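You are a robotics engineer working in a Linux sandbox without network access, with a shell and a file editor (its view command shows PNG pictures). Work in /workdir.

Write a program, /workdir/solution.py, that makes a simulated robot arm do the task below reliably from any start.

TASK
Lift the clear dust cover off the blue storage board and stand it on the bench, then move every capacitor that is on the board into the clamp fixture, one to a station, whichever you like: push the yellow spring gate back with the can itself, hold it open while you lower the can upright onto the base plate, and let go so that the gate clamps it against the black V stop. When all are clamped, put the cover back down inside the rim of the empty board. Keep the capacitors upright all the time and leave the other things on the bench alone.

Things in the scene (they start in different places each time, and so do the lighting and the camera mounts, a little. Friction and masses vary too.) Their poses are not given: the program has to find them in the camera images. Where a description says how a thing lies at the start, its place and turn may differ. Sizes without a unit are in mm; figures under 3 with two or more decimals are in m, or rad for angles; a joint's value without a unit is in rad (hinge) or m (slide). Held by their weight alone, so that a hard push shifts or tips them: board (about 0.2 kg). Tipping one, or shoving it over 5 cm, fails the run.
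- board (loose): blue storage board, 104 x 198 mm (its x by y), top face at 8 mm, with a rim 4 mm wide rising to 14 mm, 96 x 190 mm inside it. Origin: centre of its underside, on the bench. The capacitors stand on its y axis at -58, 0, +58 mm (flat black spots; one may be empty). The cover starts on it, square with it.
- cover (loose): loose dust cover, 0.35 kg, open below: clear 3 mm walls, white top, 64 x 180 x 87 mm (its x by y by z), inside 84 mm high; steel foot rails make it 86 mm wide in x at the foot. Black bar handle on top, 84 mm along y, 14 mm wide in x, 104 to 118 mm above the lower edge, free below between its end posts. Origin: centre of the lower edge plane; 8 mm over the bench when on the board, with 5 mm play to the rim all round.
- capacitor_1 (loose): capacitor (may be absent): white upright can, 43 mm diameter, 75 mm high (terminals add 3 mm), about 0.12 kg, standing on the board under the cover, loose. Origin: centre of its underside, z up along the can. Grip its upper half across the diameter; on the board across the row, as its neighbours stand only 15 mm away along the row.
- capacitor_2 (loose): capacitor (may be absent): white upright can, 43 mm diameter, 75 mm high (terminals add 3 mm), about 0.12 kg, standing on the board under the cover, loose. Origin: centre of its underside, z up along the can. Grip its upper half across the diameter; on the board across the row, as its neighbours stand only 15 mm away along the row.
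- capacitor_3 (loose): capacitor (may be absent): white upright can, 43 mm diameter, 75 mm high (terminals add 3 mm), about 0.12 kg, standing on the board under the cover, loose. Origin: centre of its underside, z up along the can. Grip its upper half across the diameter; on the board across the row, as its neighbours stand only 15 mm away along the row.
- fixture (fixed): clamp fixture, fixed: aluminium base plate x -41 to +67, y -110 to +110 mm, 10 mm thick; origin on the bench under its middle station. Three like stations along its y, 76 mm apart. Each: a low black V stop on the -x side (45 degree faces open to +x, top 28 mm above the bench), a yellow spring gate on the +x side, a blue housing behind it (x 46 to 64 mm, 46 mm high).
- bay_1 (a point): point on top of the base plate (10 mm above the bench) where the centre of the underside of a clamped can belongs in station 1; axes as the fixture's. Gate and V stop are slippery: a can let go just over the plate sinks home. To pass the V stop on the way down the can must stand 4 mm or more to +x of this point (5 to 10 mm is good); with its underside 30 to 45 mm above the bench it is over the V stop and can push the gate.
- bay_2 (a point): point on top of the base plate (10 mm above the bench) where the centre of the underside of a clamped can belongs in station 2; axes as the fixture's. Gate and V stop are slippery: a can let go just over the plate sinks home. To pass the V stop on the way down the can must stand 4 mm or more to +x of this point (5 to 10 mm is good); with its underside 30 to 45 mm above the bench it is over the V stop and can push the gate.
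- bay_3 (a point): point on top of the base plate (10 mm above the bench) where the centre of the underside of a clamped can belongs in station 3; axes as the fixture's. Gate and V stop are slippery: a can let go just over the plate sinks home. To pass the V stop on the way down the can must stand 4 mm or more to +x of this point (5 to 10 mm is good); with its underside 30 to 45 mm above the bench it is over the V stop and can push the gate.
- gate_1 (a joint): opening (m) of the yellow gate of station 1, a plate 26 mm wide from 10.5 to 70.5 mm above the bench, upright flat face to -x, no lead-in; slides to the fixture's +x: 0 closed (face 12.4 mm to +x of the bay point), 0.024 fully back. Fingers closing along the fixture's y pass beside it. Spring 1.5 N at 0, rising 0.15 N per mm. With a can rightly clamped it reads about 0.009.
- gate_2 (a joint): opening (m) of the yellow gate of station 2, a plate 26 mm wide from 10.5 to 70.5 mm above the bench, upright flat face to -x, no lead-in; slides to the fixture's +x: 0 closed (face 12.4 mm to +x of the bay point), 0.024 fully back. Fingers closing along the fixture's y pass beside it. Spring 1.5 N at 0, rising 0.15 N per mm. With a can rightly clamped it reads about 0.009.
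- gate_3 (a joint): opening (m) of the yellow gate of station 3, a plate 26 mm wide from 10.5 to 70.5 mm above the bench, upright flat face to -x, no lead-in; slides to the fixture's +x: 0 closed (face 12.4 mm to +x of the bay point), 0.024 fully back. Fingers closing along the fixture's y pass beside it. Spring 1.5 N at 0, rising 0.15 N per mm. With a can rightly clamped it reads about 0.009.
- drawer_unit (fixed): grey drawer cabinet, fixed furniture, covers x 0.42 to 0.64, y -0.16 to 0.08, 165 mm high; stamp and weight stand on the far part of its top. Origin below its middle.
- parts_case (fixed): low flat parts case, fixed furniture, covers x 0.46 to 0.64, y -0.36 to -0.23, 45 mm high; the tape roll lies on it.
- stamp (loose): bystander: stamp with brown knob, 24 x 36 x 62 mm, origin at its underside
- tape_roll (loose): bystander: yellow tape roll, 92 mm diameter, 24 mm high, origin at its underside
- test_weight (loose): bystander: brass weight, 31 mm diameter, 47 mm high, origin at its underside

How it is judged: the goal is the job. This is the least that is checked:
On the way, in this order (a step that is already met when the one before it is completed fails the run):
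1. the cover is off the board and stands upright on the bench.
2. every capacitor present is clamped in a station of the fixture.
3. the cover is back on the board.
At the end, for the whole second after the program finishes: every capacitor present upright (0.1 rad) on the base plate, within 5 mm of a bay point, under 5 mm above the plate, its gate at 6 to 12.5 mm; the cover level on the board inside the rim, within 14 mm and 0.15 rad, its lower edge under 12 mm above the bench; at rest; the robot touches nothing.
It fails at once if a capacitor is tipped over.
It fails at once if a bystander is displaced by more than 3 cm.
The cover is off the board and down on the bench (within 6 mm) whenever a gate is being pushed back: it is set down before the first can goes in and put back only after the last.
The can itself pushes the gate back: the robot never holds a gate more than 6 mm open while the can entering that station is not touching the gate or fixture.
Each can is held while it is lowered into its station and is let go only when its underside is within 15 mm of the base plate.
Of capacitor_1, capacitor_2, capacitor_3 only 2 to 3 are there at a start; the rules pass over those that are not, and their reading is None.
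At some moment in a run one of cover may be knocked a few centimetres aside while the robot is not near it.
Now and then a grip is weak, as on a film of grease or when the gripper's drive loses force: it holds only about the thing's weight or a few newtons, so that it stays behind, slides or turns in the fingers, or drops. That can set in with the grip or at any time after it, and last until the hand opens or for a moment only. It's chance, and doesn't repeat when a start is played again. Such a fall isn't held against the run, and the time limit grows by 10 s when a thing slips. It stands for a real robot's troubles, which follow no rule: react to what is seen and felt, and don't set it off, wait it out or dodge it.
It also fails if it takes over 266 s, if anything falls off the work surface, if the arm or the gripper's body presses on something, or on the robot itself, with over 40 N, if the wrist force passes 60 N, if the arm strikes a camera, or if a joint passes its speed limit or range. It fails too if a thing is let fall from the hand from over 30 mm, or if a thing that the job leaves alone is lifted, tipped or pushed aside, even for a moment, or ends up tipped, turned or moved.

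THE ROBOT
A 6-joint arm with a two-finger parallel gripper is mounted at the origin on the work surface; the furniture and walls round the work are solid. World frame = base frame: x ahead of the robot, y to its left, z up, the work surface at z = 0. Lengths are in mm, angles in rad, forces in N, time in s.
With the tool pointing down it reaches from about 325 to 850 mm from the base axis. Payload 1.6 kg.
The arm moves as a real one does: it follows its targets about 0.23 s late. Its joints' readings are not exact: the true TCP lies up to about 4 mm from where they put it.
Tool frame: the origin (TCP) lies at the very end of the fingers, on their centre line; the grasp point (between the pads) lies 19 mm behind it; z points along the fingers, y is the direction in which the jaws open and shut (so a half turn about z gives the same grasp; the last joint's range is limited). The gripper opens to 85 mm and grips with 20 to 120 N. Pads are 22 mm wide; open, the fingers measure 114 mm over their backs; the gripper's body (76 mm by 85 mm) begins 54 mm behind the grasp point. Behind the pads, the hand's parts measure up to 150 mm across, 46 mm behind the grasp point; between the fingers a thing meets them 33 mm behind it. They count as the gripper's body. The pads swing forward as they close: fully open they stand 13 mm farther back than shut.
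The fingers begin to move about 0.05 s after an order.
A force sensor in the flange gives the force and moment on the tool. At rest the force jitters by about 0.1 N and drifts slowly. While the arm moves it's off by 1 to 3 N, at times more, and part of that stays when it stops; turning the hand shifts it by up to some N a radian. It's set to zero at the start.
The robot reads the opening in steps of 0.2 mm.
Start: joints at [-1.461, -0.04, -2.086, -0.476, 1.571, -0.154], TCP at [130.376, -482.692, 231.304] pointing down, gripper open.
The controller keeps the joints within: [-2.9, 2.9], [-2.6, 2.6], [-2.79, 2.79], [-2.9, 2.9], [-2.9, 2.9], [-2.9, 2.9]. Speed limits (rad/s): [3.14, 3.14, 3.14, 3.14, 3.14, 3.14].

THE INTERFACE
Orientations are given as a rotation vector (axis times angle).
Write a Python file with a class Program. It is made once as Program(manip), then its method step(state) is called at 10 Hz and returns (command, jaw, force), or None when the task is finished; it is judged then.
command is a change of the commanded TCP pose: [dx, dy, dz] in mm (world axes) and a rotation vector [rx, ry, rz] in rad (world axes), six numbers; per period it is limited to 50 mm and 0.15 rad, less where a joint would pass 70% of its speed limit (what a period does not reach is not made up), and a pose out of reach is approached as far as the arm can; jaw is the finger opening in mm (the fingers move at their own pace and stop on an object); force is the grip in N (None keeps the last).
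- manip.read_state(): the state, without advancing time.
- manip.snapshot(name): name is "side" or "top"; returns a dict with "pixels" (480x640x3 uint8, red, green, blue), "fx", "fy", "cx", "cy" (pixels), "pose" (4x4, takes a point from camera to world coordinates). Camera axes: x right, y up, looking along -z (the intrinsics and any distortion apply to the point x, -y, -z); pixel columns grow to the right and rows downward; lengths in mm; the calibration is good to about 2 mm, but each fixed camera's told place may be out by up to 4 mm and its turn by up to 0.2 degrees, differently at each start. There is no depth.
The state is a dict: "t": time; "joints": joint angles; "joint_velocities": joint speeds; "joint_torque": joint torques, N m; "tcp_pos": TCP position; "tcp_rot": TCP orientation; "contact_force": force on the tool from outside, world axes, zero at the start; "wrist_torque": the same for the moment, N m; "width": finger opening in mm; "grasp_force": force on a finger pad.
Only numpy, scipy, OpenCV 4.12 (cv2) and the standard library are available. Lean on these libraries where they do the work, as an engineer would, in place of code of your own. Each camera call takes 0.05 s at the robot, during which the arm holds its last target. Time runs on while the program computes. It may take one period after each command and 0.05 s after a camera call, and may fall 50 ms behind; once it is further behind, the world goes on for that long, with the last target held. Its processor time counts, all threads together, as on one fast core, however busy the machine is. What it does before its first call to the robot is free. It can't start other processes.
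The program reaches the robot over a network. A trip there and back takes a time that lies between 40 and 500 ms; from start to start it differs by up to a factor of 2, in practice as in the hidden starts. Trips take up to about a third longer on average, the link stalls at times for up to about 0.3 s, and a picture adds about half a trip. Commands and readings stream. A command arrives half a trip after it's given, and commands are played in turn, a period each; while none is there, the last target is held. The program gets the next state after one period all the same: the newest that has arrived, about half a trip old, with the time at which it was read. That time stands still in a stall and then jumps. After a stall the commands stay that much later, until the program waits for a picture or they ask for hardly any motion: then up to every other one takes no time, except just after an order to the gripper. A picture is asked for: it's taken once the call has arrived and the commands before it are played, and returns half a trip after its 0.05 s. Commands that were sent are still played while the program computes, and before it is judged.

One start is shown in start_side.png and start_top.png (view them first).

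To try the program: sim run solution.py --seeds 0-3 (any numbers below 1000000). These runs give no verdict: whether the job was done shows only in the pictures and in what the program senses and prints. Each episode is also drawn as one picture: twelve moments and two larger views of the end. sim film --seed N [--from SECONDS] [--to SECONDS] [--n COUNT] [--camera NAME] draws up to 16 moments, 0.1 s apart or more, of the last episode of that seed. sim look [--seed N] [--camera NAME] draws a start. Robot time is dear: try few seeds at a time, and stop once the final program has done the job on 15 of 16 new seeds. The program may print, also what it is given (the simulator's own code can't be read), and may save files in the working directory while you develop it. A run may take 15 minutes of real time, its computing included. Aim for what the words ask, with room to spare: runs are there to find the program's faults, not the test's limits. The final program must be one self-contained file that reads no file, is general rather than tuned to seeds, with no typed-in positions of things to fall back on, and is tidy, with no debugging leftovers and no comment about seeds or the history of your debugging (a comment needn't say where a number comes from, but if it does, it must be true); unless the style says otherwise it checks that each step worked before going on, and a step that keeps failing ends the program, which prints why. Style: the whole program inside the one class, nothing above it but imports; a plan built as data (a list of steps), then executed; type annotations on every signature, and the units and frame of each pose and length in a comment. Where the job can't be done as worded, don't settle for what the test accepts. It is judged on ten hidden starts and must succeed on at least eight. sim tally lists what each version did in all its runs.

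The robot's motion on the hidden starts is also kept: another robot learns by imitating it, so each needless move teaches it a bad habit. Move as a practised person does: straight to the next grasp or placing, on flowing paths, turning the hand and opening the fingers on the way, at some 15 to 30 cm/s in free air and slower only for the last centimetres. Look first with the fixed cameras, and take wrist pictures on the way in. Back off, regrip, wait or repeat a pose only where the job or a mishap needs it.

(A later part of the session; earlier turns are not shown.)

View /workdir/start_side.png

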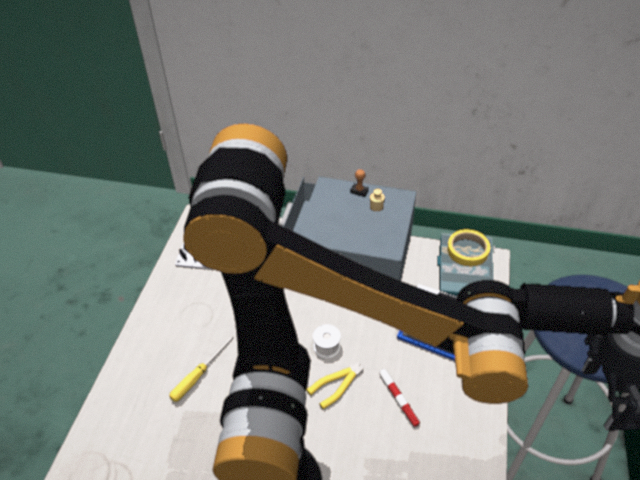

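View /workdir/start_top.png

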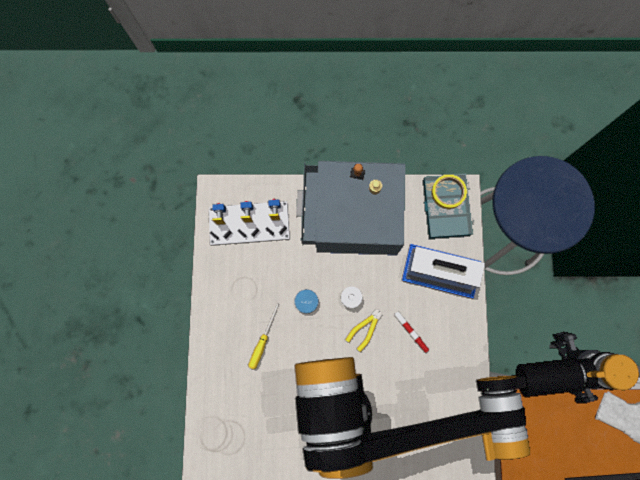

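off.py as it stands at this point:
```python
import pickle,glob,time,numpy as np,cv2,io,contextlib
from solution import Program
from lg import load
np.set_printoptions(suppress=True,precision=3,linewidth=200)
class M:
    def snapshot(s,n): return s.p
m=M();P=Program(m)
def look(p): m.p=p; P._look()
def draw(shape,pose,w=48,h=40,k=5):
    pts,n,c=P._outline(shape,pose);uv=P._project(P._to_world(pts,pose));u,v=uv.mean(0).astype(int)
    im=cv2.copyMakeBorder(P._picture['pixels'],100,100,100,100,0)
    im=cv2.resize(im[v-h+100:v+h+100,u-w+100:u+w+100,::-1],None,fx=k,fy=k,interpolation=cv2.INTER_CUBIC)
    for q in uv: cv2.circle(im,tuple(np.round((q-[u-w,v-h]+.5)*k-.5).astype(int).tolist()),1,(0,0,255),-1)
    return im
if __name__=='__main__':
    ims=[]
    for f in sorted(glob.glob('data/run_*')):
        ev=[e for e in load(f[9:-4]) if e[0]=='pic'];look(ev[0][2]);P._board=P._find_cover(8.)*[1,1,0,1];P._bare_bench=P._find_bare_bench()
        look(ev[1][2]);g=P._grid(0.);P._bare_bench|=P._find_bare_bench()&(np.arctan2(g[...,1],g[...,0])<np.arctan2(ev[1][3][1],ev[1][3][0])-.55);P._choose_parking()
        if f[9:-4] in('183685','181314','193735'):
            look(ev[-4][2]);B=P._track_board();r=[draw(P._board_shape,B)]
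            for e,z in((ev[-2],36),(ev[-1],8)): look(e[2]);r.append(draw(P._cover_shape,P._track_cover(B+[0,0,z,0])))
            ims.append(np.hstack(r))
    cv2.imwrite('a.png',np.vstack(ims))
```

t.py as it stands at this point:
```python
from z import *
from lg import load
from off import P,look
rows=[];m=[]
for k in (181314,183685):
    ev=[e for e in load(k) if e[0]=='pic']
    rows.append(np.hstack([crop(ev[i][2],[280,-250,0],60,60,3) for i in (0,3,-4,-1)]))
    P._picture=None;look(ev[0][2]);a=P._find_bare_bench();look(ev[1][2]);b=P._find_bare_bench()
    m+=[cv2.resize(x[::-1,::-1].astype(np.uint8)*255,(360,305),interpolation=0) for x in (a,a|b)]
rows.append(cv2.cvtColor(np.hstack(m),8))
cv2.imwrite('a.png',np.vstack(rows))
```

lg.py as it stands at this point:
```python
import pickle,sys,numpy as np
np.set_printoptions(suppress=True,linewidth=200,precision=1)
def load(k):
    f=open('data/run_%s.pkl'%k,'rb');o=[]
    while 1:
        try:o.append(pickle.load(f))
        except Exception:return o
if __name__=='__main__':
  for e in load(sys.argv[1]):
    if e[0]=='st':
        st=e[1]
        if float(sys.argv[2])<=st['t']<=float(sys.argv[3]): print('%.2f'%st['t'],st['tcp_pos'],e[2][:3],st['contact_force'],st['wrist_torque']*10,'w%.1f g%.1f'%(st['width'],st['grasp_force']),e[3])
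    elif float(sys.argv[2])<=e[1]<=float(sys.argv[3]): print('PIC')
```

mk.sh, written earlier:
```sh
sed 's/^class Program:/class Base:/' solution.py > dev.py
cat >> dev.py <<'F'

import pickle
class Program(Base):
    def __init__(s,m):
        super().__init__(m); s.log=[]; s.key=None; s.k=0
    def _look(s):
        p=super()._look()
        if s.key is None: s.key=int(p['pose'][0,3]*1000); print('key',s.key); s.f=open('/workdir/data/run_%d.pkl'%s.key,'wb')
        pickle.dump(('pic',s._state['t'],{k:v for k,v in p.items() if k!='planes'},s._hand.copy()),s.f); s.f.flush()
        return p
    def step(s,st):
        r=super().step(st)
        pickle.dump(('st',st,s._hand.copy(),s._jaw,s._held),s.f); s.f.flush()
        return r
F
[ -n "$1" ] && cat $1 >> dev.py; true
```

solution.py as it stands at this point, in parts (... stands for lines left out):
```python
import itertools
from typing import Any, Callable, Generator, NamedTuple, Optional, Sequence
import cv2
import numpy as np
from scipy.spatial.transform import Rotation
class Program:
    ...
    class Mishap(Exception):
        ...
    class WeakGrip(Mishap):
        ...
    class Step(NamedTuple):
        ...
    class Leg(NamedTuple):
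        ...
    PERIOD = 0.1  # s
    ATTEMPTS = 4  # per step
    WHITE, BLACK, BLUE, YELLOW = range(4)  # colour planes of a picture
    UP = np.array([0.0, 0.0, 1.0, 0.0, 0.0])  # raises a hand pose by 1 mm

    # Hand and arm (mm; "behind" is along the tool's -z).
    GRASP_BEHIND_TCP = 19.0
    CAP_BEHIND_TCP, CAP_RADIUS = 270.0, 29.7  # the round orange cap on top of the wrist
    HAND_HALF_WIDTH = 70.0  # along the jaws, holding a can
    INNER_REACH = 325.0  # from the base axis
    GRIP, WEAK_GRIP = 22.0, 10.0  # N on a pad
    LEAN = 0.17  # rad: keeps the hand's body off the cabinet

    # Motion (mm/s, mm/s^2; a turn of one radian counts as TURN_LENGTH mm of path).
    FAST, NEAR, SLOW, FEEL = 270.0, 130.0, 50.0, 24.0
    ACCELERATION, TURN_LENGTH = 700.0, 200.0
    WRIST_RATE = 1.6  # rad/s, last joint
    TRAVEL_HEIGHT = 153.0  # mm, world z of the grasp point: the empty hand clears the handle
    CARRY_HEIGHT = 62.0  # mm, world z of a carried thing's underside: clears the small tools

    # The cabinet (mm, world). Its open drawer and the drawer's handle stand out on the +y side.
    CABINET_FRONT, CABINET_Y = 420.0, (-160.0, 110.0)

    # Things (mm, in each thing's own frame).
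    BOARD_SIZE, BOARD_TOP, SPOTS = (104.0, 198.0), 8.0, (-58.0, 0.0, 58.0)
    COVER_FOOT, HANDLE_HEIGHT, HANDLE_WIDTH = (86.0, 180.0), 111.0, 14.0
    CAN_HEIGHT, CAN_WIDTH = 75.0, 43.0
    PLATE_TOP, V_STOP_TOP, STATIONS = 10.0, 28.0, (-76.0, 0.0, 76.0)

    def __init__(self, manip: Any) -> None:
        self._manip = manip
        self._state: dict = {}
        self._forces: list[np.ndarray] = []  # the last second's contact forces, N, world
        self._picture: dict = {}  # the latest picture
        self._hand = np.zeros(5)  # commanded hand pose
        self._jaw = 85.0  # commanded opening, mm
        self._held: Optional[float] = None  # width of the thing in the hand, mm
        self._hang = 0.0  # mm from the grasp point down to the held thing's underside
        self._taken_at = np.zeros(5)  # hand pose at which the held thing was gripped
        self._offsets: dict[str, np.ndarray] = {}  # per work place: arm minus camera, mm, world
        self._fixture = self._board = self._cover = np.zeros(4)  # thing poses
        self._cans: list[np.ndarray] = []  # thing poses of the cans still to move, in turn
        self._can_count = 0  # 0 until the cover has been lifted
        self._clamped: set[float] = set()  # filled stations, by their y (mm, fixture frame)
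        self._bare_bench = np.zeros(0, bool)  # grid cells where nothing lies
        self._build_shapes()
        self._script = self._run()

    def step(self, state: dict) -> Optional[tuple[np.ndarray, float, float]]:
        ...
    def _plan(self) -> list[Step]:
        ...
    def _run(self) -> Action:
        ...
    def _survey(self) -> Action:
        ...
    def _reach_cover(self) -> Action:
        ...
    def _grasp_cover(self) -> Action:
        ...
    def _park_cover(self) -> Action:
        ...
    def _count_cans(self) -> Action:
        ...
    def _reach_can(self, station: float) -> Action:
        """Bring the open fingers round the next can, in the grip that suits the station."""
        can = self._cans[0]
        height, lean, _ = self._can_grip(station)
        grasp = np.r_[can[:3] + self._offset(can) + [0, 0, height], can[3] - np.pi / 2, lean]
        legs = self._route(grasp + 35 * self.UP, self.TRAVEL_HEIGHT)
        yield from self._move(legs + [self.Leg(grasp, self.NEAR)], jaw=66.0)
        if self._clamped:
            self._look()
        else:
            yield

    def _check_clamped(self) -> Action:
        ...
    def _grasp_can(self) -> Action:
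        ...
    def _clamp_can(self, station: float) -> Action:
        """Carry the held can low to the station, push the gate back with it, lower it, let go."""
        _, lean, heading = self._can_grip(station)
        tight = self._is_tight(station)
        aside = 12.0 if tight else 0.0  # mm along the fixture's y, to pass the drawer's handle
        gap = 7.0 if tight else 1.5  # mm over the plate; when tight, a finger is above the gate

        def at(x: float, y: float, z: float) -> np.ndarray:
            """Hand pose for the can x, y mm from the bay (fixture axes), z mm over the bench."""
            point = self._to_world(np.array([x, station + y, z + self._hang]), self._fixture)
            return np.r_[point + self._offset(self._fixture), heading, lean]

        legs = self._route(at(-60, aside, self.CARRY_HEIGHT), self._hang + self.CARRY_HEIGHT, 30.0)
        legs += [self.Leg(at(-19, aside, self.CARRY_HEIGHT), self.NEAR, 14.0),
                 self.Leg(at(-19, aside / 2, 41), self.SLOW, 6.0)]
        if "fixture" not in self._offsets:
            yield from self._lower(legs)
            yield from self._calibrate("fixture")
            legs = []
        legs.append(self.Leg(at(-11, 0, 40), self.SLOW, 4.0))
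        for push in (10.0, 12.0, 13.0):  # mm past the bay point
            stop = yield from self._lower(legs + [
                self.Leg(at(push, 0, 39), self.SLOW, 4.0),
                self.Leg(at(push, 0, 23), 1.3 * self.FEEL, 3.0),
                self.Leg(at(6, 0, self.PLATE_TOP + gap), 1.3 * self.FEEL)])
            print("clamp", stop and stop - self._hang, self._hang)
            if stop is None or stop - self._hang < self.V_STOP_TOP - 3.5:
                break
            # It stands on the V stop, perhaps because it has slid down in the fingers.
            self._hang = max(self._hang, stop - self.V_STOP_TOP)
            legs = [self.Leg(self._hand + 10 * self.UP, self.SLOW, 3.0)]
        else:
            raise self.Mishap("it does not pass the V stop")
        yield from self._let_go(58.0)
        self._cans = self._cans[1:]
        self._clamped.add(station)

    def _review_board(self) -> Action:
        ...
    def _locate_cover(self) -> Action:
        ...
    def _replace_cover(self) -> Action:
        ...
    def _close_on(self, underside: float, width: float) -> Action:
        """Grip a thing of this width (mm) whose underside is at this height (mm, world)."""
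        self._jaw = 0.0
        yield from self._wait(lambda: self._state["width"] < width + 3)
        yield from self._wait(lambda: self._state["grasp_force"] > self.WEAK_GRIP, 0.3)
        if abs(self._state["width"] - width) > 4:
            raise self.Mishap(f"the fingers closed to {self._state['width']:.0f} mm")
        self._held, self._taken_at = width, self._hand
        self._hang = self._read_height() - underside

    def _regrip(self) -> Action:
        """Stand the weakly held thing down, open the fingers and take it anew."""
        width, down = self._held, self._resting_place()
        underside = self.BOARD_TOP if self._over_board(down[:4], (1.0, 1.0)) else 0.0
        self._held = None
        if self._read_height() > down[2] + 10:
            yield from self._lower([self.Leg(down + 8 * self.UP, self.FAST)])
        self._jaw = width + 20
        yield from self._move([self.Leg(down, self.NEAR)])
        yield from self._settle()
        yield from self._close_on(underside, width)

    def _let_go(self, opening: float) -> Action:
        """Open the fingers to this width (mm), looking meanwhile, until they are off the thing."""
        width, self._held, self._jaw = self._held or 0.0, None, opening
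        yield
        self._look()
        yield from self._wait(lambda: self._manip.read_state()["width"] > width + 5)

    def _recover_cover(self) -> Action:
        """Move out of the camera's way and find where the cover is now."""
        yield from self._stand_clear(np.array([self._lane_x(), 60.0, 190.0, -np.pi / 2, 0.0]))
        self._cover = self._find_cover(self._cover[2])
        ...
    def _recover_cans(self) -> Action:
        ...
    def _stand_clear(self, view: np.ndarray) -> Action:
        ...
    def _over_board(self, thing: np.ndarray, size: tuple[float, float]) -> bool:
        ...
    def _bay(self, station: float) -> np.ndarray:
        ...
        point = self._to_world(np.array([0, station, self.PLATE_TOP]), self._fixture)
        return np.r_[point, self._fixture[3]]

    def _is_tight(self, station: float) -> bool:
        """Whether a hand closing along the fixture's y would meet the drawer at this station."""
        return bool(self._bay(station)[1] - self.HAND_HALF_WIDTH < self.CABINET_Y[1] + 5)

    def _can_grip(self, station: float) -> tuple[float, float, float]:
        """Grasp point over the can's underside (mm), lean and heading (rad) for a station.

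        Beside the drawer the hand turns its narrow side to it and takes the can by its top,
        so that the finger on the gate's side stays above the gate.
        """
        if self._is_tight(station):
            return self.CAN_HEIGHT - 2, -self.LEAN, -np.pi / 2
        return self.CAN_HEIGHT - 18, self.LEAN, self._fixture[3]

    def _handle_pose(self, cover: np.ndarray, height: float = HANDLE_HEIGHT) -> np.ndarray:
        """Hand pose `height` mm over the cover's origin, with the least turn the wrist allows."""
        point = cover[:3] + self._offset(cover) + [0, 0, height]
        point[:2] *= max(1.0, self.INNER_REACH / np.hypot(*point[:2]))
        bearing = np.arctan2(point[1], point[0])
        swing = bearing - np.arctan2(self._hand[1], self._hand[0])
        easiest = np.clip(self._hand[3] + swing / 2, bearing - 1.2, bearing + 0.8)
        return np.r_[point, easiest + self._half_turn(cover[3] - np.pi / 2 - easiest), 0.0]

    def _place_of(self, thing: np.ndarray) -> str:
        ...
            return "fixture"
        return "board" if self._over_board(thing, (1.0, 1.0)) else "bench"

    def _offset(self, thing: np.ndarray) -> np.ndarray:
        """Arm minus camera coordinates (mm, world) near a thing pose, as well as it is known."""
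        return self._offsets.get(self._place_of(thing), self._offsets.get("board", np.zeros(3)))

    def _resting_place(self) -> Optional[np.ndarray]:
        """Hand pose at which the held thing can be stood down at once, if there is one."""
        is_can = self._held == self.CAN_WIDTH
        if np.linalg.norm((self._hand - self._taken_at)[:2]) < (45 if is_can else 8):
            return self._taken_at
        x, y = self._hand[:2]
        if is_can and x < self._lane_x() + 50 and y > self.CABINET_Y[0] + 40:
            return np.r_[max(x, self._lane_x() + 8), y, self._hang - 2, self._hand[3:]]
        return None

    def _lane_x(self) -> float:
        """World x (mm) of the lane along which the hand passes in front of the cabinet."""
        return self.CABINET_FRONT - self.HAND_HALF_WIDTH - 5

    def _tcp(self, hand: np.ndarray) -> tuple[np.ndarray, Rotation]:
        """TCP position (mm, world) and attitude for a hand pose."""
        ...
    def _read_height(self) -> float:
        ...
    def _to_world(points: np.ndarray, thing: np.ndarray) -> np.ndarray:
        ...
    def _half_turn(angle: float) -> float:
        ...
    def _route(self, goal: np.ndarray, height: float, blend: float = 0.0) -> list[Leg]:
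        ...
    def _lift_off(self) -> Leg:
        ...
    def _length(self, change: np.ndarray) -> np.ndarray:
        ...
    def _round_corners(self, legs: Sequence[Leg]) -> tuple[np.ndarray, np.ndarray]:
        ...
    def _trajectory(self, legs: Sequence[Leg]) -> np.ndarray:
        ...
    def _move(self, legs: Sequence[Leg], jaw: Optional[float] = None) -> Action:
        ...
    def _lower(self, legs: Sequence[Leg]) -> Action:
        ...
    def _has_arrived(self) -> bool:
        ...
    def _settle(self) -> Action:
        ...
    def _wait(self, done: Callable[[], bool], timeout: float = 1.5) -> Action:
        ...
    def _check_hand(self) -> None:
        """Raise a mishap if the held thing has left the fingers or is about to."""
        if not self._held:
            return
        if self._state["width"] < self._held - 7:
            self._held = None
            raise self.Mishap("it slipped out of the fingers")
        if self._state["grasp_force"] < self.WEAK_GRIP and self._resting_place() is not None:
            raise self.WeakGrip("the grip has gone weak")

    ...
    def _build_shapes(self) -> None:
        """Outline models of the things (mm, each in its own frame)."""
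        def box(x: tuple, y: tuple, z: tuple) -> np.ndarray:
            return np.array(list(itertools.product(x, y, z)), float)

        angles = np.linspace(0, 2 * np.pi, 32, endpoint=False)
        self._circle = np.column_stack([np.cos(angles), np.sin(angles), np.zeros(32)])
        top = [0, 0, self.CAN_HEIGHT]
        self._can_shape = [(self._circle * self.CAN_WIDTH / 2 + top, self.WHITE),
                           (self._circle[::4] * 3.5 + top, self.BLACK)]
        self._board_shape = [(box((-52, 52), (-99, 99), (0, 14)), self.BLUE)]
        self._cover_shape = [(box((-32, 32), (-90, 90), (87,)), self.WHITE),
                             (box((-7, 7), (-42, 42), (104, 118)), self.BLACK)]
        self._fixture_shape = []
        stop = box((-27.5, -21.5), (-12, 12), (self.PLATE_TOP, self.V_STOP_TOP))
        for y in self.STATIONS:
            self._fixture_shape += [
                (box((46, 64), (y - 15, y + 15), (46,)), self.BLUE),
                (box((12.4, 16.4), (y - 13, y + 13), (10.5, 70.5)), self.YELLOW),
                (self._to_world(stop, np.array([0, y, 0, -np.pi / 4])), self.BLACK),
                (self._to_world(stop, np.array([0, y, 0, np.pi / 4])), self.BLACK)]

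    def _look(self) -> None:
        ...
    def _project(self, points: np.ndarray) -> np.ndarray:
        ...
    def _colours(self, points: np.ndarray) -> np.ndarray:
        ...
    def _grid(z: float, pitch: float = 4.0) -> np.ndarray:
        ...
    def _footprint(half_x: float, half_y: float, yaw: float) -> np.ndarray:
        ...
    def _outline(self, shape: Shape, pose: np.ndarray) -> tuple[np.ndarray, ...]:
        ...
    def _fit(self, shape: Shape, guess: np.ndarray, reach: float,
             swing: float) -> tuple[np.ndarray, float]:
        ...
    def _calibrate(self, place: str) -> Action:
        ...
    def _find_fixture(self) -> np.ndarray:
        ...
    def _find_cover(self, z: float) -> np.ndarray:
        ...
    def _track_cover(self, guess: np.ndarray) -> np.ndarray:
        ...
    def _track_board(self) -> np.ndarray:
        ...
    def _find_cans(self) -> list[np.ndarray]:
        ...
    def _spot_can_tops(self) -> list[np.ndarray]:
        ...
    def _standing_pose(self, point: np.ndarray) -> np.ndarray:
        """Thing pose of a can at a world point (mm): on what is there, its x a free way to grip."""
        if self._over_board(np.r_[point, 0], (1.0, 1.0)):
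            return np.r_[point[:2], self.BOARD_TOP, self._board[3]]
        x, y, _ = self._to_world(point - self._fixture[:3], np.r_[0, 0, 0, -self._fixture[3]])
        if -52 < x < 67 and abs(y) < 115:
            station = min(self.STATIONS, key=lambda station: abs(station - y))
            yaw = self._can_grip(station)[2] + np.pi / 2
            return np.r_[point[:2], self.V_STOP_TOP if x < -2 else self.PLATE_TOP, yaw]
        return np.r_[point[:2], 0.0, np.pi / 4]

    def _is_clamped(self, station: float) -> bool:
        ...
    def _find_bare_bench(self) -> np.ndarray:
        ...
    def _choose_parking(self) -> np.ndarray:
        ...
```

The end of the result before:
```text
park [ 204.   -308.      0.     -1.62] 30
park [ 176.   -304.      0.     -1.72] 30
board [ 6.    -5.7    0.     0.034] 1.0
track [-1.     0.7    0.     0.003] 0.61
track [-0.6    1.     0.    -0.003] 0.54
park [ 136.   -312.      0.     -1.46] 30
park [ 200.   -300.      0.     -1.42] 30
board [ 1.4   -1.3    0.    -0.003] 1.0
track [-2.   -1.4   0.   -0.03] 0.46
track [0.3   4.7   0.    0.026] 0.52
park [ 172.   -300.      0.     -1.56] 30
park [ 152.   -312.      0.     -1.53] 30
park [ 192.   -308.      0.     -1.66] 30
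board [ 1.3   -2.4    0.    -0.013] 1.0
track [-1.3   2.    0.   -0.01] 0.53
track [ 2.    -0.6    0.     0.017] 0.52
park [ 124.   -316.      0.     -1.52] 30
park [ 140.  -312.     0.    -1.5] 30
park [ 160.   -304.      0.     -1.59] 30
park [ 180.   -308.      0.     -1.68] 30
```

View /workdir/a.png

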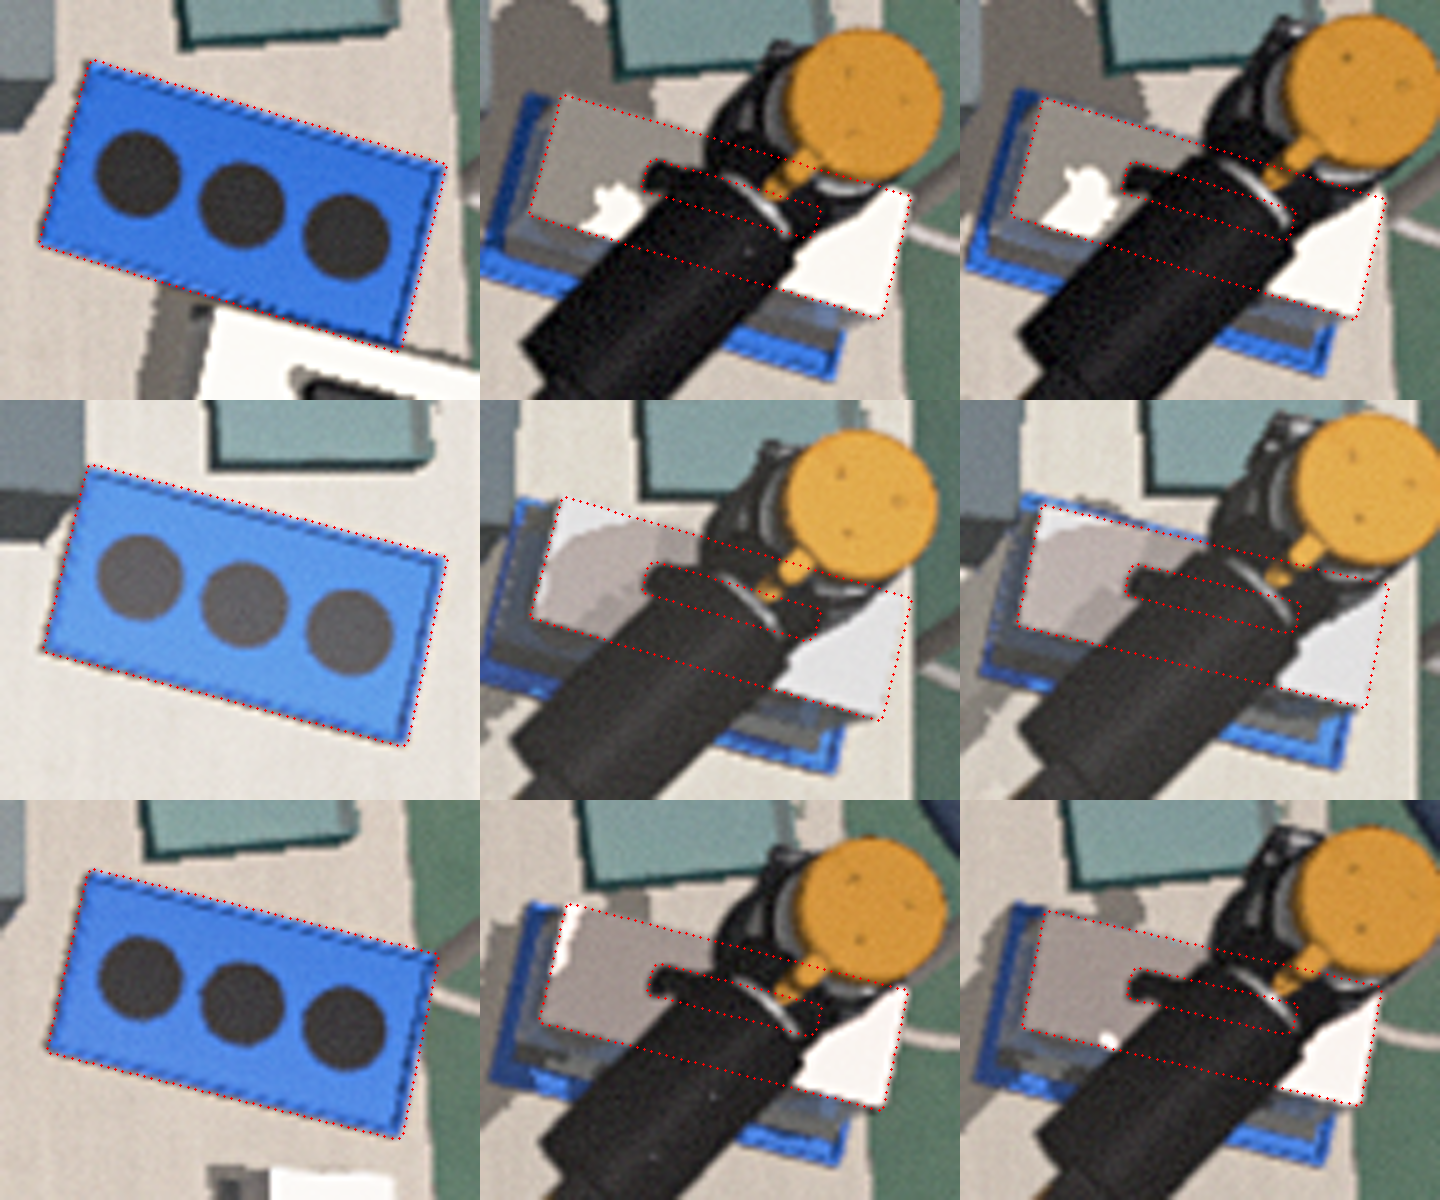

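```bash
cd /workdir; cat > t.py <<'E'
from off import *
import itertools
for zs in ((0,14),(8,14),(14,)):
  o=[];c=[]
  P._board_shape=[(np.array(list(itertools.product((-52,52),(-99,99),zs)),float),2)]
  for f in sorted(glob.glob('data/run_*')):
    ev=[e for e in load(f[9:-4]) if e[0]=='pic']
    with contextlib.redirect_stdout(io.StringIO()):
        look(ev[0][2]);C=P._board=P._find_cover(8.)*[1,1,0,1];look(ev[2][2]);P._board=P._track_board();o.append(P._board-C)
        for k in P._find_cans():
            l=P._to_world(k[:3]-P._board[:3],np.r_[0,0,0,-P._board[3]]);c.append([l[0],(l[1]+29)%58-29])
  print(zs,np.mean(o,0),np.std(o,0),np.mean(c,0),np.std(c,0))
E
python3 t.py
```

```text
(0, 14) [ 0.836 -1.418  0.    -0.004] [0.799 1.195 0.    0.007] [-0.798  0.454] [1.156 0.997]
(8, 14) [ 0.409 -0.936  0.    -0.003] [0.882 1.19  0.    0.008] [-0.223  0.215] [1.165 1.016]
(14,) [ 0.136 -0.582  0.    -0.002] [0.78  1.226 0.    0.008] [0.209 0.023] [1.119 1.047]
```

```bash
cd /workdir; sed -i 's/(-99, 99), (0, 14))/(-99, 99), (14,))/' solution.py
cat > ext.py <<'E'
    n=0; fake=0; drop=0; did=set()
    def _close_on(s,u,w):
        yield from super()._close_on(u,w); s.n+=1; s.t0=s._state['t']
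        if s.n in s.SLID: s._hang-=s.SLID[s.n]; print('inject slid')
    _step=step
    def step(s,st):
        st=dict(st)
        if s._held:
            for name,n,cond in s.FAULTS:
                if s.n==n and (name,n) not in s.did and cond(s,st):
                    s.did.add((name,n)); print('inject',name,round(st['t'],1))
                    if name=='weak': s.fake=1
                    else: s.drop=2
        if s.fake: st['grasp_force']=3.; s.fake-=1
        r=s._step(st)
        if s.drop and r: s.drop-=1; r=(r[0],st['width']+5,r[2])
        return r
    def _track_cover(s,g):
        p=super()._track_cover(g)
        if s.RIM and abs(g[2]-36)<1: s.RIM=0; p=p+[8,0,0,0]; print('inject rim')
        return p
E
cp ext.py e1.py; cat >> e1.py <<'E'
    RIM=1; SLID={5:-0, 6:18, 7:8}
    FAULTS=[('weak',1,lambda s,st:st['t']>s.t0+.28),('weak',3,lambda s,st:st['t']>s.t0+.28),('weak',4,lambda s,st:st['tcp_pos'][1]>-60)]
E
sh mk.sh e1.py; sim run dev.py --seeds 4 | grep -v "drawn\|  bay \|board \[\|can \["
cp ext.py e2.py; cat >> e2.py <<'E'
    RIM=0; SLID={}
    FAULTS=[('drop',1,lambda s,st:st['t']>s.t0+.4),('drop',3,lambda s,st:st['t']>s.t0+.3),('drop',4,lambda s,st:st['tcp_pos'][1]>0),('drop',7,lambda s,st:s._held<20 and st['tcp_pos'][0]>200),('drop',8,lambda s,st:s._held<20 and st['tcp_pos'][0]>200)]
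E
sh mk.sh e2.py; sim run dev.py --seeds 9 | grep -v "drawn\|  bay \|board \["
```

```text
seed 4: ran (55.98 s)
  peaks (forces smoothed over 0.04 s; joint_speed as a share of its limit): {'wrist_N': 18.37, 'joint_speed': 0.37}
  printed:
    key 207484
    found [ 371.   -262.7     8.     -0.54] 0.99
    track [ 0.3   -0.4    0.     0.003] 0.59
    park [ 160.   -304.      0.     -1.59] 30
    inject weak 3.8
    3.8 s: could not park the cover: the grip has gone weak.
    park [ 160.   -304.      0.     -1.59] 30
    track [ 1.    1.7   0.   -0.01] 0.56
    inject weak 11.5
    11.5 s: could not clamp a can: the grip has gone weak.
    12.7 s: could not clamp a can: the grip has gone weak.
    inject slid
    cap fixture [-4.3  1.3  0.   0. ] 0.95
    clamp None 58.199876398458215
    inject slid
    clamp 46.39831596248759 41.741229356939655
    clamp None 60.13954531942724
    inject slid
    clamp 22.847953134040807 67.61700328639694
    found [ 161.3  -302.7     0.     -1.59] 0.88
    cap bench [-3.   2.3  0.   0. ] 0.97
    track [ 0.  -0.3  0.   0. ] 0.6
    track [-1.6    1.     0.    -0.003] 0.6
    inject rim
    miss [ 6.4e+00  1.0e+00  2.8e+01 -3.0e-03]
    track [-6.3e+00 -7.0e-01  0.0e+00  3.0e-03] 0.62
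    miss [-6.3e+00 -7.0e-01  3.0e+00  3.0e-03]
    track [-1.7    1.6    0.    -0.003] 0.67
    Done: 3 capacitors clamped and the cover is back.
1 run
seed 9: stopped at 10.31 s: the force at the wrist passed 60 N (10.31 s)
  peaks (forces smoothed over 0.04 s; joint_speed as a share of its limit): {'wrist_N': 63.92, 'joint_speed': 0.28}
  printed:
    key 177610
    found [ 3.923e+02 -2.507e+02  8.000e+00 -2.300e-01] 1.0
    track [-0.3    0.     0.    -0.003] 0.61
    park [ 204.   -308.      0.     -1.62] 30
    inject drop 4.2
    4.5 s: could not park the cover: the grip has gone weak.
    park [ 204.   -308.      0.     -1.62] 30
    7.1 s: could not park the cover: the grip has gone weak.
    park [ 204.   -308.      0.     -1.62] 30
    inject drop 8.6
    8.8 s: could not park the cover: the grip has gone weak.
1 run
```

```bash
cd /workdir; python3 lg.py 177610 3.6 10.4
```

```text
3.64 [ 385.8 -254.4  104.1] [ 386. -253.  119.] [-0.8 -1.5 -0.3] [-0.1 -0.2 -0.1] w29.2 g0.0 0.0
3.75 [ 386.1 -254.4  102.4] [ 386.  -253.   121.7] [0.3 0.9 1.2] [4.5 1.1 0.1] w13.4 g28.9 0.0
3.84 [ 386.4 -254.6  102.4] [ 386.  -253.   125.3] [-3.5 -0.3  8.3] [ 4.1  5.3 -0.2] w13.4 g29.9 0.0
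3.95 [ 386.5 -254.8  102.4] [ 386.  -253.   128.9] [-3.4 -0.2  8.5] [ 4.6  5.3 -0.3] w13.4 g29.9 0.0
4.03 [ 386.5 -254.7  102.4] [ 386.  -253.   135.7] [ 0.6 -3.3  3.9] [-1.3 -1.8 -0. ] w13.4 g29.2 0.0
4.15 [ 384.8 -253.7  102.5] [ 386.  -253.   149.5] [-0.7 -1.5 -3.7] [-0.3 -0.1 -0.1] w13.4 g28.3 0.0
4.25 [ 384.2 -253.   104.8] [ 386.  -253.   170.2] [-0.9 -1.8 -3.7] [ 0.2  0.1 -0.2] w13.4 g28.3 0.0
4.35 [ 384.7 -253.4  110.4] [ 386.  -253.   195.1] [-0.9 -1.4 -3.7] [ 0. -0. -0.] w13.4 g28.3 0.0
4.45 [ 385.3 -253.9  119.9] [ 386.  -253.   192.2] [-0.5 -1.4 -1.5] [ 0.   0.  -0.1] w17.9 g0.0 0.0
4.54 [ 385.8 -254.3  132.6] [ 386.  -253.   183.9] [-0.9 -1.8 -0.8] [ 0.1  0.1 -0.2] w18.4 g0.0 0.0
4.65 [ 386.6 -254.9  151.6] [ 386. -253.  170.] [-0.7 -1.6 -0.1] [-0.1 -0.1 -0.1] w12.4 g0.0 0.0
4.75 [ 387.2 -254.2  163.1] [ 386. -253.  152.] [-0.7 -2.2  0.2] [-0.   0.1 -0.2] w0.2 g0.0 0.0
4.84 [ 387.2 -253.4  165.2] [ 386.  -253.   138.2] [-1.  -1.3 -1.1] [ 0.   0.  -0.1] w0.0 g0.0 0.0
4.93 [ 387.8 -253.9  162.5] [ 386.  -253.   129.8] [-1.5 -1.4  1. ] [ 0.1 -0.1 -0. ] w0.0 g0.0 0.0
5.05 [ 387.6 -253.8  149.7] [ 386. -253.  127.] [-1.  -1.8 -0.6] [ 0.  -0.1 -0.1] w0.0 g0.0 0.0
5.14 [ 387.5 -253.7  137.7] [ 386. -253.  127.] [-1.2 -1.8 -0.2] [ 0.2  0.  -0.1] w0.0 g0.0 0.0
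5.25 [ 388.7 -254.9  127.5] [ 386.  -253.   146.5] [-2.9  0.7 20.2] [5.5 6.  0. ] w0.0 g8.0 0.0
5.35 [ 392.8 -258.4  127.3] [ 386.  -253.   146.5] [-17.7  13.3  53.3] [28.6 30.3  0.1] w0.0 g26.9 0.0
5.45 [ 394.5 -260.1  127.3] [ 386.  -253.   146.5] [-15.2  11.6  55. ] [24.  25.9 -0.1] w0.0 g27.6 0.0
5.54 [ 393.4 -259.5  127.5] [ 386.  -253.   146.5] [ 3.8 -4.4 21.7] [-5.2 -9.5 -0.1] w-0.0 g11.2 0.0
5.64 [ 389.8 -257.1  127.5] [ 386. -253.  143.] [ 2.4 -4.6 14.1] [-5.7 -6.4 -0.4] w-0.0 g7.2 34.0
5.74 [ 387.8 -255.3  127.6] [ 386.  -253.   132.7] [ 1.7 -4.   6.7] [-3.3 -3.5 -0.4] w0.0 g3.5 34.0
5.84 [ 387.1 -254.5  127.7] [ 386.  -253.   122.5] [ 0.9 -3.2  5.7] [-2.4 -2.9 -0.2] w4.5 g3.2 34.0
5.94 [ 387.8 -254.3  127.7] [ 386. -253.  119.] [ 1.3 -3.2  6.4] [-2.9 -3.6 -0.2] w19.6 g3.1 34.0
6.04 [ 387.2 -253.9  122.7] [ 386. -253.  119.] [-0.6 -1.6  0. ] [ 0.2  0.1 -0.1] w33.5 g0.0 34.0
6.14 [ 386.5 -253.8  114.8] [ 386. -253.  119.] [-0.5 -1.6 -0.3] [ 0.2 -0.1 -0.1] w33.9 g0.0 34.0
6.25 [ 386.2 -253.5  107.6] [ 386. -253.  119.] [-0.6 -1.7 -0.6] [ 0.2 -0.1 -0.3] w33.9 g0.0 34.0
6.34 [ 386.  -253.6  104.1] [ 386. -253.  119.] [-1.3 -1.9 -0.6] [ 0.2 -0.1 -0.2] w33.9 g0.0 34.0
6.44 [ 385.9 -253.9  102.2] [ 386. -253.  119.] [-1.1 -2.  -0.3] [ 0.1  0.  -0.1] w33.9 g0.0 34.0
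6.55 [ 385.8 -254.   101.3] [ 386. -253.  119.] [-0.7 -1.6  0. ] [ 0.1 -0.  -0.2] w33.9 g0.0 0.0
6.64 [ 385.8 -254.   100.9] [ 386. -253.  119.] [-0.9 -1.5  0. ] [ 0.1 -0.1 -0.2] w33.9 g0.0 0.0
6.74 [ 385.8 -254.   100.7] [ 386. -253.  119.] [-0.8 -1.6 -0.2] [ 0.1 -0.1 -0.2] w29.4 g0.0 0.0
6.85 [ 385.7 -254.1  100.7] [ 386.  -253.   121.7] [-3.1  1.   3.8] [ 3.4  3.7 -0.8] w13.6 g24.4 0.0
6.95 [ 385.7 -254.1  100.6] [ 386.  -253.   125.3] [-1.6 -1.9  0.6] [ 0.3  0.9 -0.2] w13.6 g26.6 0.0
7.05 [ 385.7 -254.   100.6] [ 386.  -253.   128.9] [-1.5 -2.3  0.3] [-0.7  0.9 -0.2] w13.6 g26.6 0.0
7.14 [ 385.5 -253.6  100.7] [ 386.  -253.   126.6] [-0.3 -2.8 -0.7] [-1.3 -1.6 -0.6] w13.9 g8.0 34.0
7.23 [ 385.6 -252.3  101.9] [ 386.  -253.   121.2] [-0.2 -2.2 -1.8] [-0.6 -1.8 -0.9] w13.9 g6.6 34.0
7.34 [ 385.9 -252.3  105.2] [ 386. -253.  119.] [-0.8 -2.  -0.2] [ 0.1  0.  -0.3] w18.6 g0.0 34.0
7.45 [ 386.3 -252.7  106.9] [ 386. -253.  119.] [-0.9 -1.7 -0.4] [-0.1 -0.2 -0.1] w33.5 g0.0 34.0
7.54 [ 386.7 -252.9  106.5] [ 386. -253.  119.] [-1.3 -1.7 -0.5] [0.1 0.  0. ] w33.9 g0.0 34.0
7.65 [ 387.4 -253.3  104.9] [ 386. -253.  119.] [-1.1 -1.9 -0.2] [ 0.1 -0.1 -0.1] w33.9 g0.0 34.0
7.75 [ 387.1 -253.1  102.9] [ 386. -253.  119.] [-1.  -1.5  0. ] [ 0.  -0.  -0.1] w33.9 g0.0 34.0
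7.84 [ 386.9 -253.   101.8] [ 386. -253.  119.] [-0.8 -1.6 -0.4] [ 0.2 -0.  -0.2] w33.9 g0.0 0.0
7.95 [ 386.6 -253.1  101.1] [ 386. -253.  119.] [-0.8 -1.7 -0.2] [ 0.1 -0.  -0.1] w33.9 g0.0 0.0
8.03 [ 386.4 -253.3  100.9] [ 386. -253.  119.] [-1.  -1.9 -0.3] [ 0.1  0.1 -0.1] w30.4 g0.0 0.0
8.15 [ 386.  -253.6  100.7] [ 386.  -253.   121.7] [-2.8 -0.  -0. ] [ 1.9  2.  -0.8] w13.6 g24.4 0.0
8.25 [ 386.  -253.7  100.6] [ 386.  -253.   125.3] [-1.9 -1.1  0.2] [0.6 0.3 0. ] w13.6 g27.0 0.0
8.35 [ 386.  -253.7  100.6] [ 386.  -253.   128.9] [-2.1 -1.1  0.4] [0.7 0.5 0. ] w13.6 g27.0 0.0
8.44 [ 385.6 -253.4  100.6] [ 386.  -253.   135.6] [-0.2 -1.6 -2.5] [-0.5 -2.4 -0.4] w13.6 g26.7 0.0
8.55 [ 384.7 -253.   102. ] [ 386.  -253.   149.3] [-0.2 -2.6 -3.9] [-2.  -3.1 -0.1] w13.6 g26.5 0.0
8.65 [ 384.9 -253.1  105.5] [ 386.  -253.   169.9] [-0.9 -1.4 -4. ] [-0.8 -1.4 -0.1] w13.6 g26.6 0.0
8.75 [ 385.2 -253.6  111.1] [ 386.  -253.   166.4] [-1.2 -1.7 -0.8] [ 0.1  0.1 -0.2] w18.2 g0.0 0.0
8.85 [ 385.1 -254.7  120.3] [ 386.  -253.   156.2] [-0.6 -1.7 -1.6] [ 0.1  0.1 -0.2] w18.6 g0.0 0.0
8.95 [ 385.9 -255.   132.9] [ 386.  -253.   140.8] [-1.4 -1.4 -1. ] [-0.1 -0.1 -0.1] w12.7 g0.0 0.0
9.05 [ 386.5 -254.5  140.8] [ 386.  -253.   130.5] [-1.1 -2.4 -0.6] [ 0.   0.  -0.3] w0.2 g0.0 0.0
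9.14 [ 386.8 -254.2  141.1] [ 386. -253.  127.] [-1.6 -1.7  0.5] [ 0.1  0.1 -0.1] w0.0 g0.0 0.0
9.25 [ 387.1 -254.5  134.4] [ 386. -253.  127.] [-1.3 -2.2  0.1] [ 0.1  0.  -0.2] w0.0 g0.0 0.0
9.34 [ 387.9 -255.2  127.5] [ 386.  -253.   146.5] [-2.6 -0.9 17.5] [1.5 1.4 0.1] w0.0 g7.9 0.0
9.44 [ 391.9 -258.7  127.3] [ 386.  -253.   146.5] [-14.    9.7  50.9] [20.7 22.4 -0.3] w0.0 g26.3 0.0
9.55 [ 394.2 -260.8  127.3] [ 386.  -253.   146.5] [-11.2   7.6  50.3] [17.1 18.4 -0.3] w0.0 g25.3 0.0
9.65 [ 392.6 -260.   127.5] [ 386.  -253.   146.5] [ 4.5 -5.  19.7] [ -5.8 -11.3  -0.3] w-0.0 g10.0 0.0
9.74 [ 389.4 -257.5  127.5] [ 386. -253.  143.] [ 2.5 -4.9 14.3] [-5.9 -6.5 -0.2] w-0.0 g7.1 34.0
9.84 [ 387.5 -255.7  127.6] [ 386.  -253.   132.7] [ 1.  -3.8  6.8] [-3.2 -3.4 -0.3] w-0.0 g3.4 34.0
9.95 [ 387.  -254.8  127.8] [ 386.  -253.   122.5] [ 2.6 -3.1  6. ] [-1.9 -6.  -0.1] w5.7 g3.4 34.0
10.04 [ 388.8 -255.1  129.2] [ 386. -253.  119.] [ 3.7 -1.4 14.7] [ 0.7 -9.1 -0.1] w19.6 g7.5 34.0
10.15 [ 393.2 -256.8  129.1] [ 386. -253.  119.] [ 8.2  5.8 26.2] [ 14.8 -15.9  -1.3] w33.7 g13.0 34.0
10.25 [ 396.5 -259.4  127.5] [ 386. -253.  119.] [10.7  3.5 39. ] [  9.3 -20.1  -0.7] w33.9 g18.7 34.0
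```

```bash
cd /workdir; python3 - <<'E'
s=open('solution.py').read()
def R(a,b,n=1):
    global s
    assert s.count(a)>=1,a
    s=s.replace(a,b)
def between(a,b,new):
    global s
    i=s.index(a);j=s.index(b,i);s=s[:i]+new+s[j:]
R("22.0, 10.0  # N on","22.0, 13.0  # N on")
R("        self._taken_at = np.zeros(5)  # hand pose at which the held thing was gripped\n","        self._regripping = False  # a weak grip is being dealt with\n")
R("self._held, self._taken_at = width, self._hand","self._held, self._regripping = width, False")
between("    def _regrip(","    def _let_go(",'''    def _regrip(self) -> Action:
        """Stand the weakly held thing down where it is, open the fingers and take it anew."""
        width, self._regripping = self._held, True
        underside = self.BOARD_TOP if self._over_board(self._hand[:4], (1.0, 1.0)) else 0.0
        down = np.r_[self._hand[:2], underside + self._hang - 1, self._hand[3:]]
        if self._hand[2] > down[2] + 20:
            # Quickly only as far as shut fingers would stay above it, should it slide out.
            top = self.CAN_HEIGHT if width == self.CAN_WIDTH else self.COVER_HEIGHT
            above = np.r_[down[:2], underside + top + self.GRASP_BEHIND_TCP + 7, down[3:]]
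            yield from self._move([self.Leg(above, self.FAST)])
            yield from self._settle()
            yield from self._lower([self.Leg(down, self.FEEL)])
        self._held, self._jaw = None, width + 24
        yield from self._move([self.Leg(down, self.SLOW)])
        yield from self._wait(lambda: self._state["width"] > width + 10)
        yield from self._close_on(underside, width)

''')
between("    def _resting_place(","    def _lane_x",'''    def _can_stand_here(self) -> bool:
        """Whether the held thing can be stood down straight below the hand."""
        x, y = self._hand[:2]
        if self._held == self.CAN_WIDTH:
            return bool(y < self.CABINET_Y[0] or x < self._lane_x() + 50)
        origin = self._cover + np.r_[self._offset(self._cover), 0]
        return bool(np.hypot(x - origin[0], y - origin[1]) < 5)

''')
R('''        if self._state["grasp_force"] < self.WEAK_GRIP and self._resting_place() is not None:''','''        weak = self._state["grasp_force"] < self.WEAK_GRIP
        if weak and not self._regripping and self._can_stand_here():''')
R("    COVER_FOOT, HANDLE_HEIGHT, HANDLE_WIDTH = (86.0, 180.0), 111.0, 14.0\n","    COVER_FOOT, COVER_HEIGHT = (86.0, 180.0), 118.0\n    HANDLE_HEIGHT, HANDLE_WIDTH = 111.0, 14.0\n")
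between("    def _can_grip(","    def _handle_pose",'''    def _can_grip(self, can: np.ndarray, station: float) -> np.ndarray:
        """Hand pose that grips the can (a thing pose) along its x, as the station needs it held.

        Beside the drawer the hand will turn its narrow side to it. It then holds the can by
        its top, so that the finger on the gate's side stays above the gate.
        """
        tight = self._is_tight(station)
        height = self.CAN_HEIGHT - (2 if tight else 18)
        backwards = tight if can[2] > 0 else can[0] > self._lane_x() + 15
        return np.r_[can[:3] + self._offset(can) + [0, 0, height], can[3] - np.pi / 2,
                     -self.LEAN if backwards else self.LEAN]

    def _station_heading(self, station: float, lean: float) -> float:
        """Heading (rad) at a station: jaws beside the gate, or leaning away from the drawer."""
        return np.copysign(np.pi / 2, lean) if self._is_tight(station) else self._fixture[3]

''')
between("        can = self._cans[0]\n","        legs = self._route(grasp + 35","        grasp = self._can_grip(self._cans[0], station)\n")
R("        _, lean, heading = self._can_grip(station)\n        tight = self._is_tight(station)\n","        lean = self._hand[4]\n        heading, tight = self._station_heading(station, lean), self._is_tight(station)\n")
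R("yaw = self._can_grip(station)[2] + np.pi / 2","yaw = self._station_heading(station, -self.LEAN) + np.pi / 2")
R("0.0, np.pi / 4]","0.0, np.pi / 2]")
open('solution.py','w').write(s)
E
sed -i 's/if s.n==n and (name,n) not in s.did and cond/if s.n>=n and (name,n) not in s.did and not s.drop and cond/' ext.py
cp ext.py e2.py; cat >> e2.py <<'E'
    RIM=0; SLID={}; ATTEMPTS=7
    FAULTS=[('drop',1,lambda s,st:s._held<20 and st['t']>s.t0+.4),('drop',3,lambda s,st:s._held>20 and st['t']>s.t0+.4),('drop',4,lambda s,st:s._held>20 and st['tcp_pos'][1]>0),('weak',5,lambda s,st:s._held>20 and len(s._clamped)==1 and st['tcp_pos'][1]>-170),('drop',7,lambda s,st:s._held<20 and st['tcp_pos'][0]>230)]
E
sh mk.sh e2.py; sim run dev.py --seeds 9 | grep -v "drawn\|  bay \|board \["
```

```text
seed 9: ran (34.23 s)
  peaks (forces smoothed over 0.04 s; joint_speed as a share of its limit): {'wrist_N': 17.75, 'joint_speed': 0.29}
  printed:
    key 177610
    found [ 3.923e+02 -2.507e+02  8.000e+00 -2.300e-01] 1.0
    track [-0.3    0.     0.    -0.003] 0.61
    park [ 204.   -308.      0.     -1.62] 30
    inject drop 4.2
    4.5 s: could not park the cover: the grip has gone weak.
    4.8 s: could not grip again: it slipped out of the fingers.
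    found [ 3.93e+02 -2.47e+02  8.00e+00 -2.40e-01] 1.0
    track [0. 0. 0. 0.] 1.0
    track [ 0.3   -0.3    0.     0.003] 0.61
    park [ 204.   -308.      0.     -1.62] 30
    track [-0.7   -0.7    0.     0.003] 0.54
    can [ 3.789e+02 -3.080e+02  8.000e+00 -2.000e-01] 1.0
    can [ 3.913e+02 -2.510e+02  8.000e+00 -2.000e-01] 1.0
    can [ 4.053e+02 -1.966e+02  8.000e+00 -2.000e-01] 1.0
    17.8 s: could not clamp a can: the grip has gone weak.
    inject drop 19.0
    19.2 s: could not clamp a can: the grip has gone weak.
    19.5 s: could not grip again: it slipped out of the fingers.
    can [ 3.789e+02 -3.080e+02  8.000e+00 -2.000e-01] 1.0
    can [ 3.913e+02 -2.510e+02  8.000e+00 -2.000e-01] 1.0
    can [ 3.983e+02 -1.962e+02  8.000e+00 -2.000e-01] 1.0
    can [ 3.79e+02 -3.08e+02  8.00e+00 -2.00e-01] 1.0
    can [ 3.913e+02 -2.510e+02  8.000e+00 -2.000e-01] 1.0
    can [ 3.983e+02 -1.963e+02  8.000e+00 -2.000e-01] 1.0
    inject drop 26.9
    27.1 s: could not clamp a can: the grip has gone weak.
    27.3 s: could not grip again: it slipped out of the fingers.
    can [ 3.789e+02 -3.080e+02  8.000e+00 -2.000e-01] 1.0
    can [ 3.913e+02 -2.510e+02  8.000e+00 -2.000e-01] 1.0
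    can [ 4.163e+02 -1.896e+02  8.000e+00 -2.000e-01] 0.17
    can [ 3.79e+02 -3.08e+02  8.00e+00 -2.00e-01] 1.0
    can [ 3.913e+02 -2.510e+02  8.000e+00 -2.000e-01] 1.0
    30.9 s: could not recover: 1 of the cans cannot be seen standing upright.
    can [ 3.789e+02 -3.080e+02  8.000e+00 -2.000e-01] 1.0
    can [ 3.913e+02 -2.510e+02  8.000e+00 -2.000e-01] 1.0
    can [ 4.156e+02 -1.893e+02  8.000e+00 -2.000e-01] 0.15
    can [ 3.79e+02 -3.08e+02  8.00e+00 -2.00e-01] 1.0
    can [ 3.913e+02 -2.510e+02  8.000e+00 -2.000e-01] 1.0
    31.2 s: could not recover: 1 of the cans cannot be seen standing upright.
    can [ 3.789e+02 -3.080e+02  8.000e+00 -2.000e-01] 1.0
    can [ 3.913e+02 -2.510e+02  8.000e+00 -2.000e-01] 1.0
    can [ 4.133e+02 -1.952e+02  8.000e+00 -2.000e-01] 0.12
    can [ 3.79e+02 -3.08e+02  8.00e+00 -2.00e-01] 1.0
    can [ 3.913e+02 -2.510e+02  8.000e+00 -2.000e-01] 1.0
    31.5 s: could not recover: 1 of the cans cannot be seen standing upright.
    can [ 3.789e+02 -3.080e+02  8.000e+00 -2.000e-01] 1.0
    can [ 3.913e+02 -2.510e+02  8.000e+00 -2.000e-01] 1.0
    can [ 4.150e+02 -1.915e+02  8.000e+00 -2.000e-01] 0.17
    can [ 3.79e+02 -3.08e+02  8.00e+00 -2.00e-01] 1.0
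    can [ 3.913e+02 -2.510e+02  8.000e+00 -2.000e-01] 1.0
    31.7 s: could not recover: 1 of the cans cannot be seen standing upright.
    can [ 3.789e+02 -3.080e+02  8.000e+00 -2.000e-01] 1.0
    can [ 3.913e+02 -2.510e+02  8.000e+00 -2.000e-01] 1.0
    can [ 4.150e+02 -1.932e+02  8.000e+00 -2.000e-01] 0.2
    can [ 3.79e+02 -3.08e+02  8.00e+00 -2.00e-01] 1.0
    can [ 3.913e+02 -2.510e+02  8.000e+00 -2.000e-01] 1.0
    32.0 s: could not recover: 1 of the cans cannot be seen standing upright.
    can [ 3.789e+02 -3.080e+02  8.000e+00 -2.000e-01] 1.0
    can [ 3.913e+02 -2.510e+02  8.000e+00 -2.000e-01] 1.0
    can [ 4.083e+02 -2.009e+02  8.000e+00 -2.000e-01] 0.1
    can [ 3.79e+02 -3.08e+02  8.00e+00 -2.00e-01] 1.0
    can [ 3.913e+02 -2.510e+02  8.000e+00 -2.000e-01] 1.0
    32.4 s: could not recover: 1 of the cans cannot be seen standing upright.
    can [ 3.789e+02 -3.080e+02  8.000e+00 -2.000e-01] 1.0
    can [ 3.913e+02 -2.510e+02  8.000e+00 -2.000e-01] 1.0
    can [ 4.070e+02 -2.016e+02  8.000e+00 -2.000e-01] 0.1
    can [ 3.79e+02 -3.08e+02  8.00e+00 -2.00e-01] 1.0
    can [ 3.913e+02 -2.510e+02  8.000e+00 -2.000e-01] 1.0
    32.7 s: could not recover: 1 of the cans cannot be seen standing upright.
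    Stopped: failed 7 times to recover.
1 run
```

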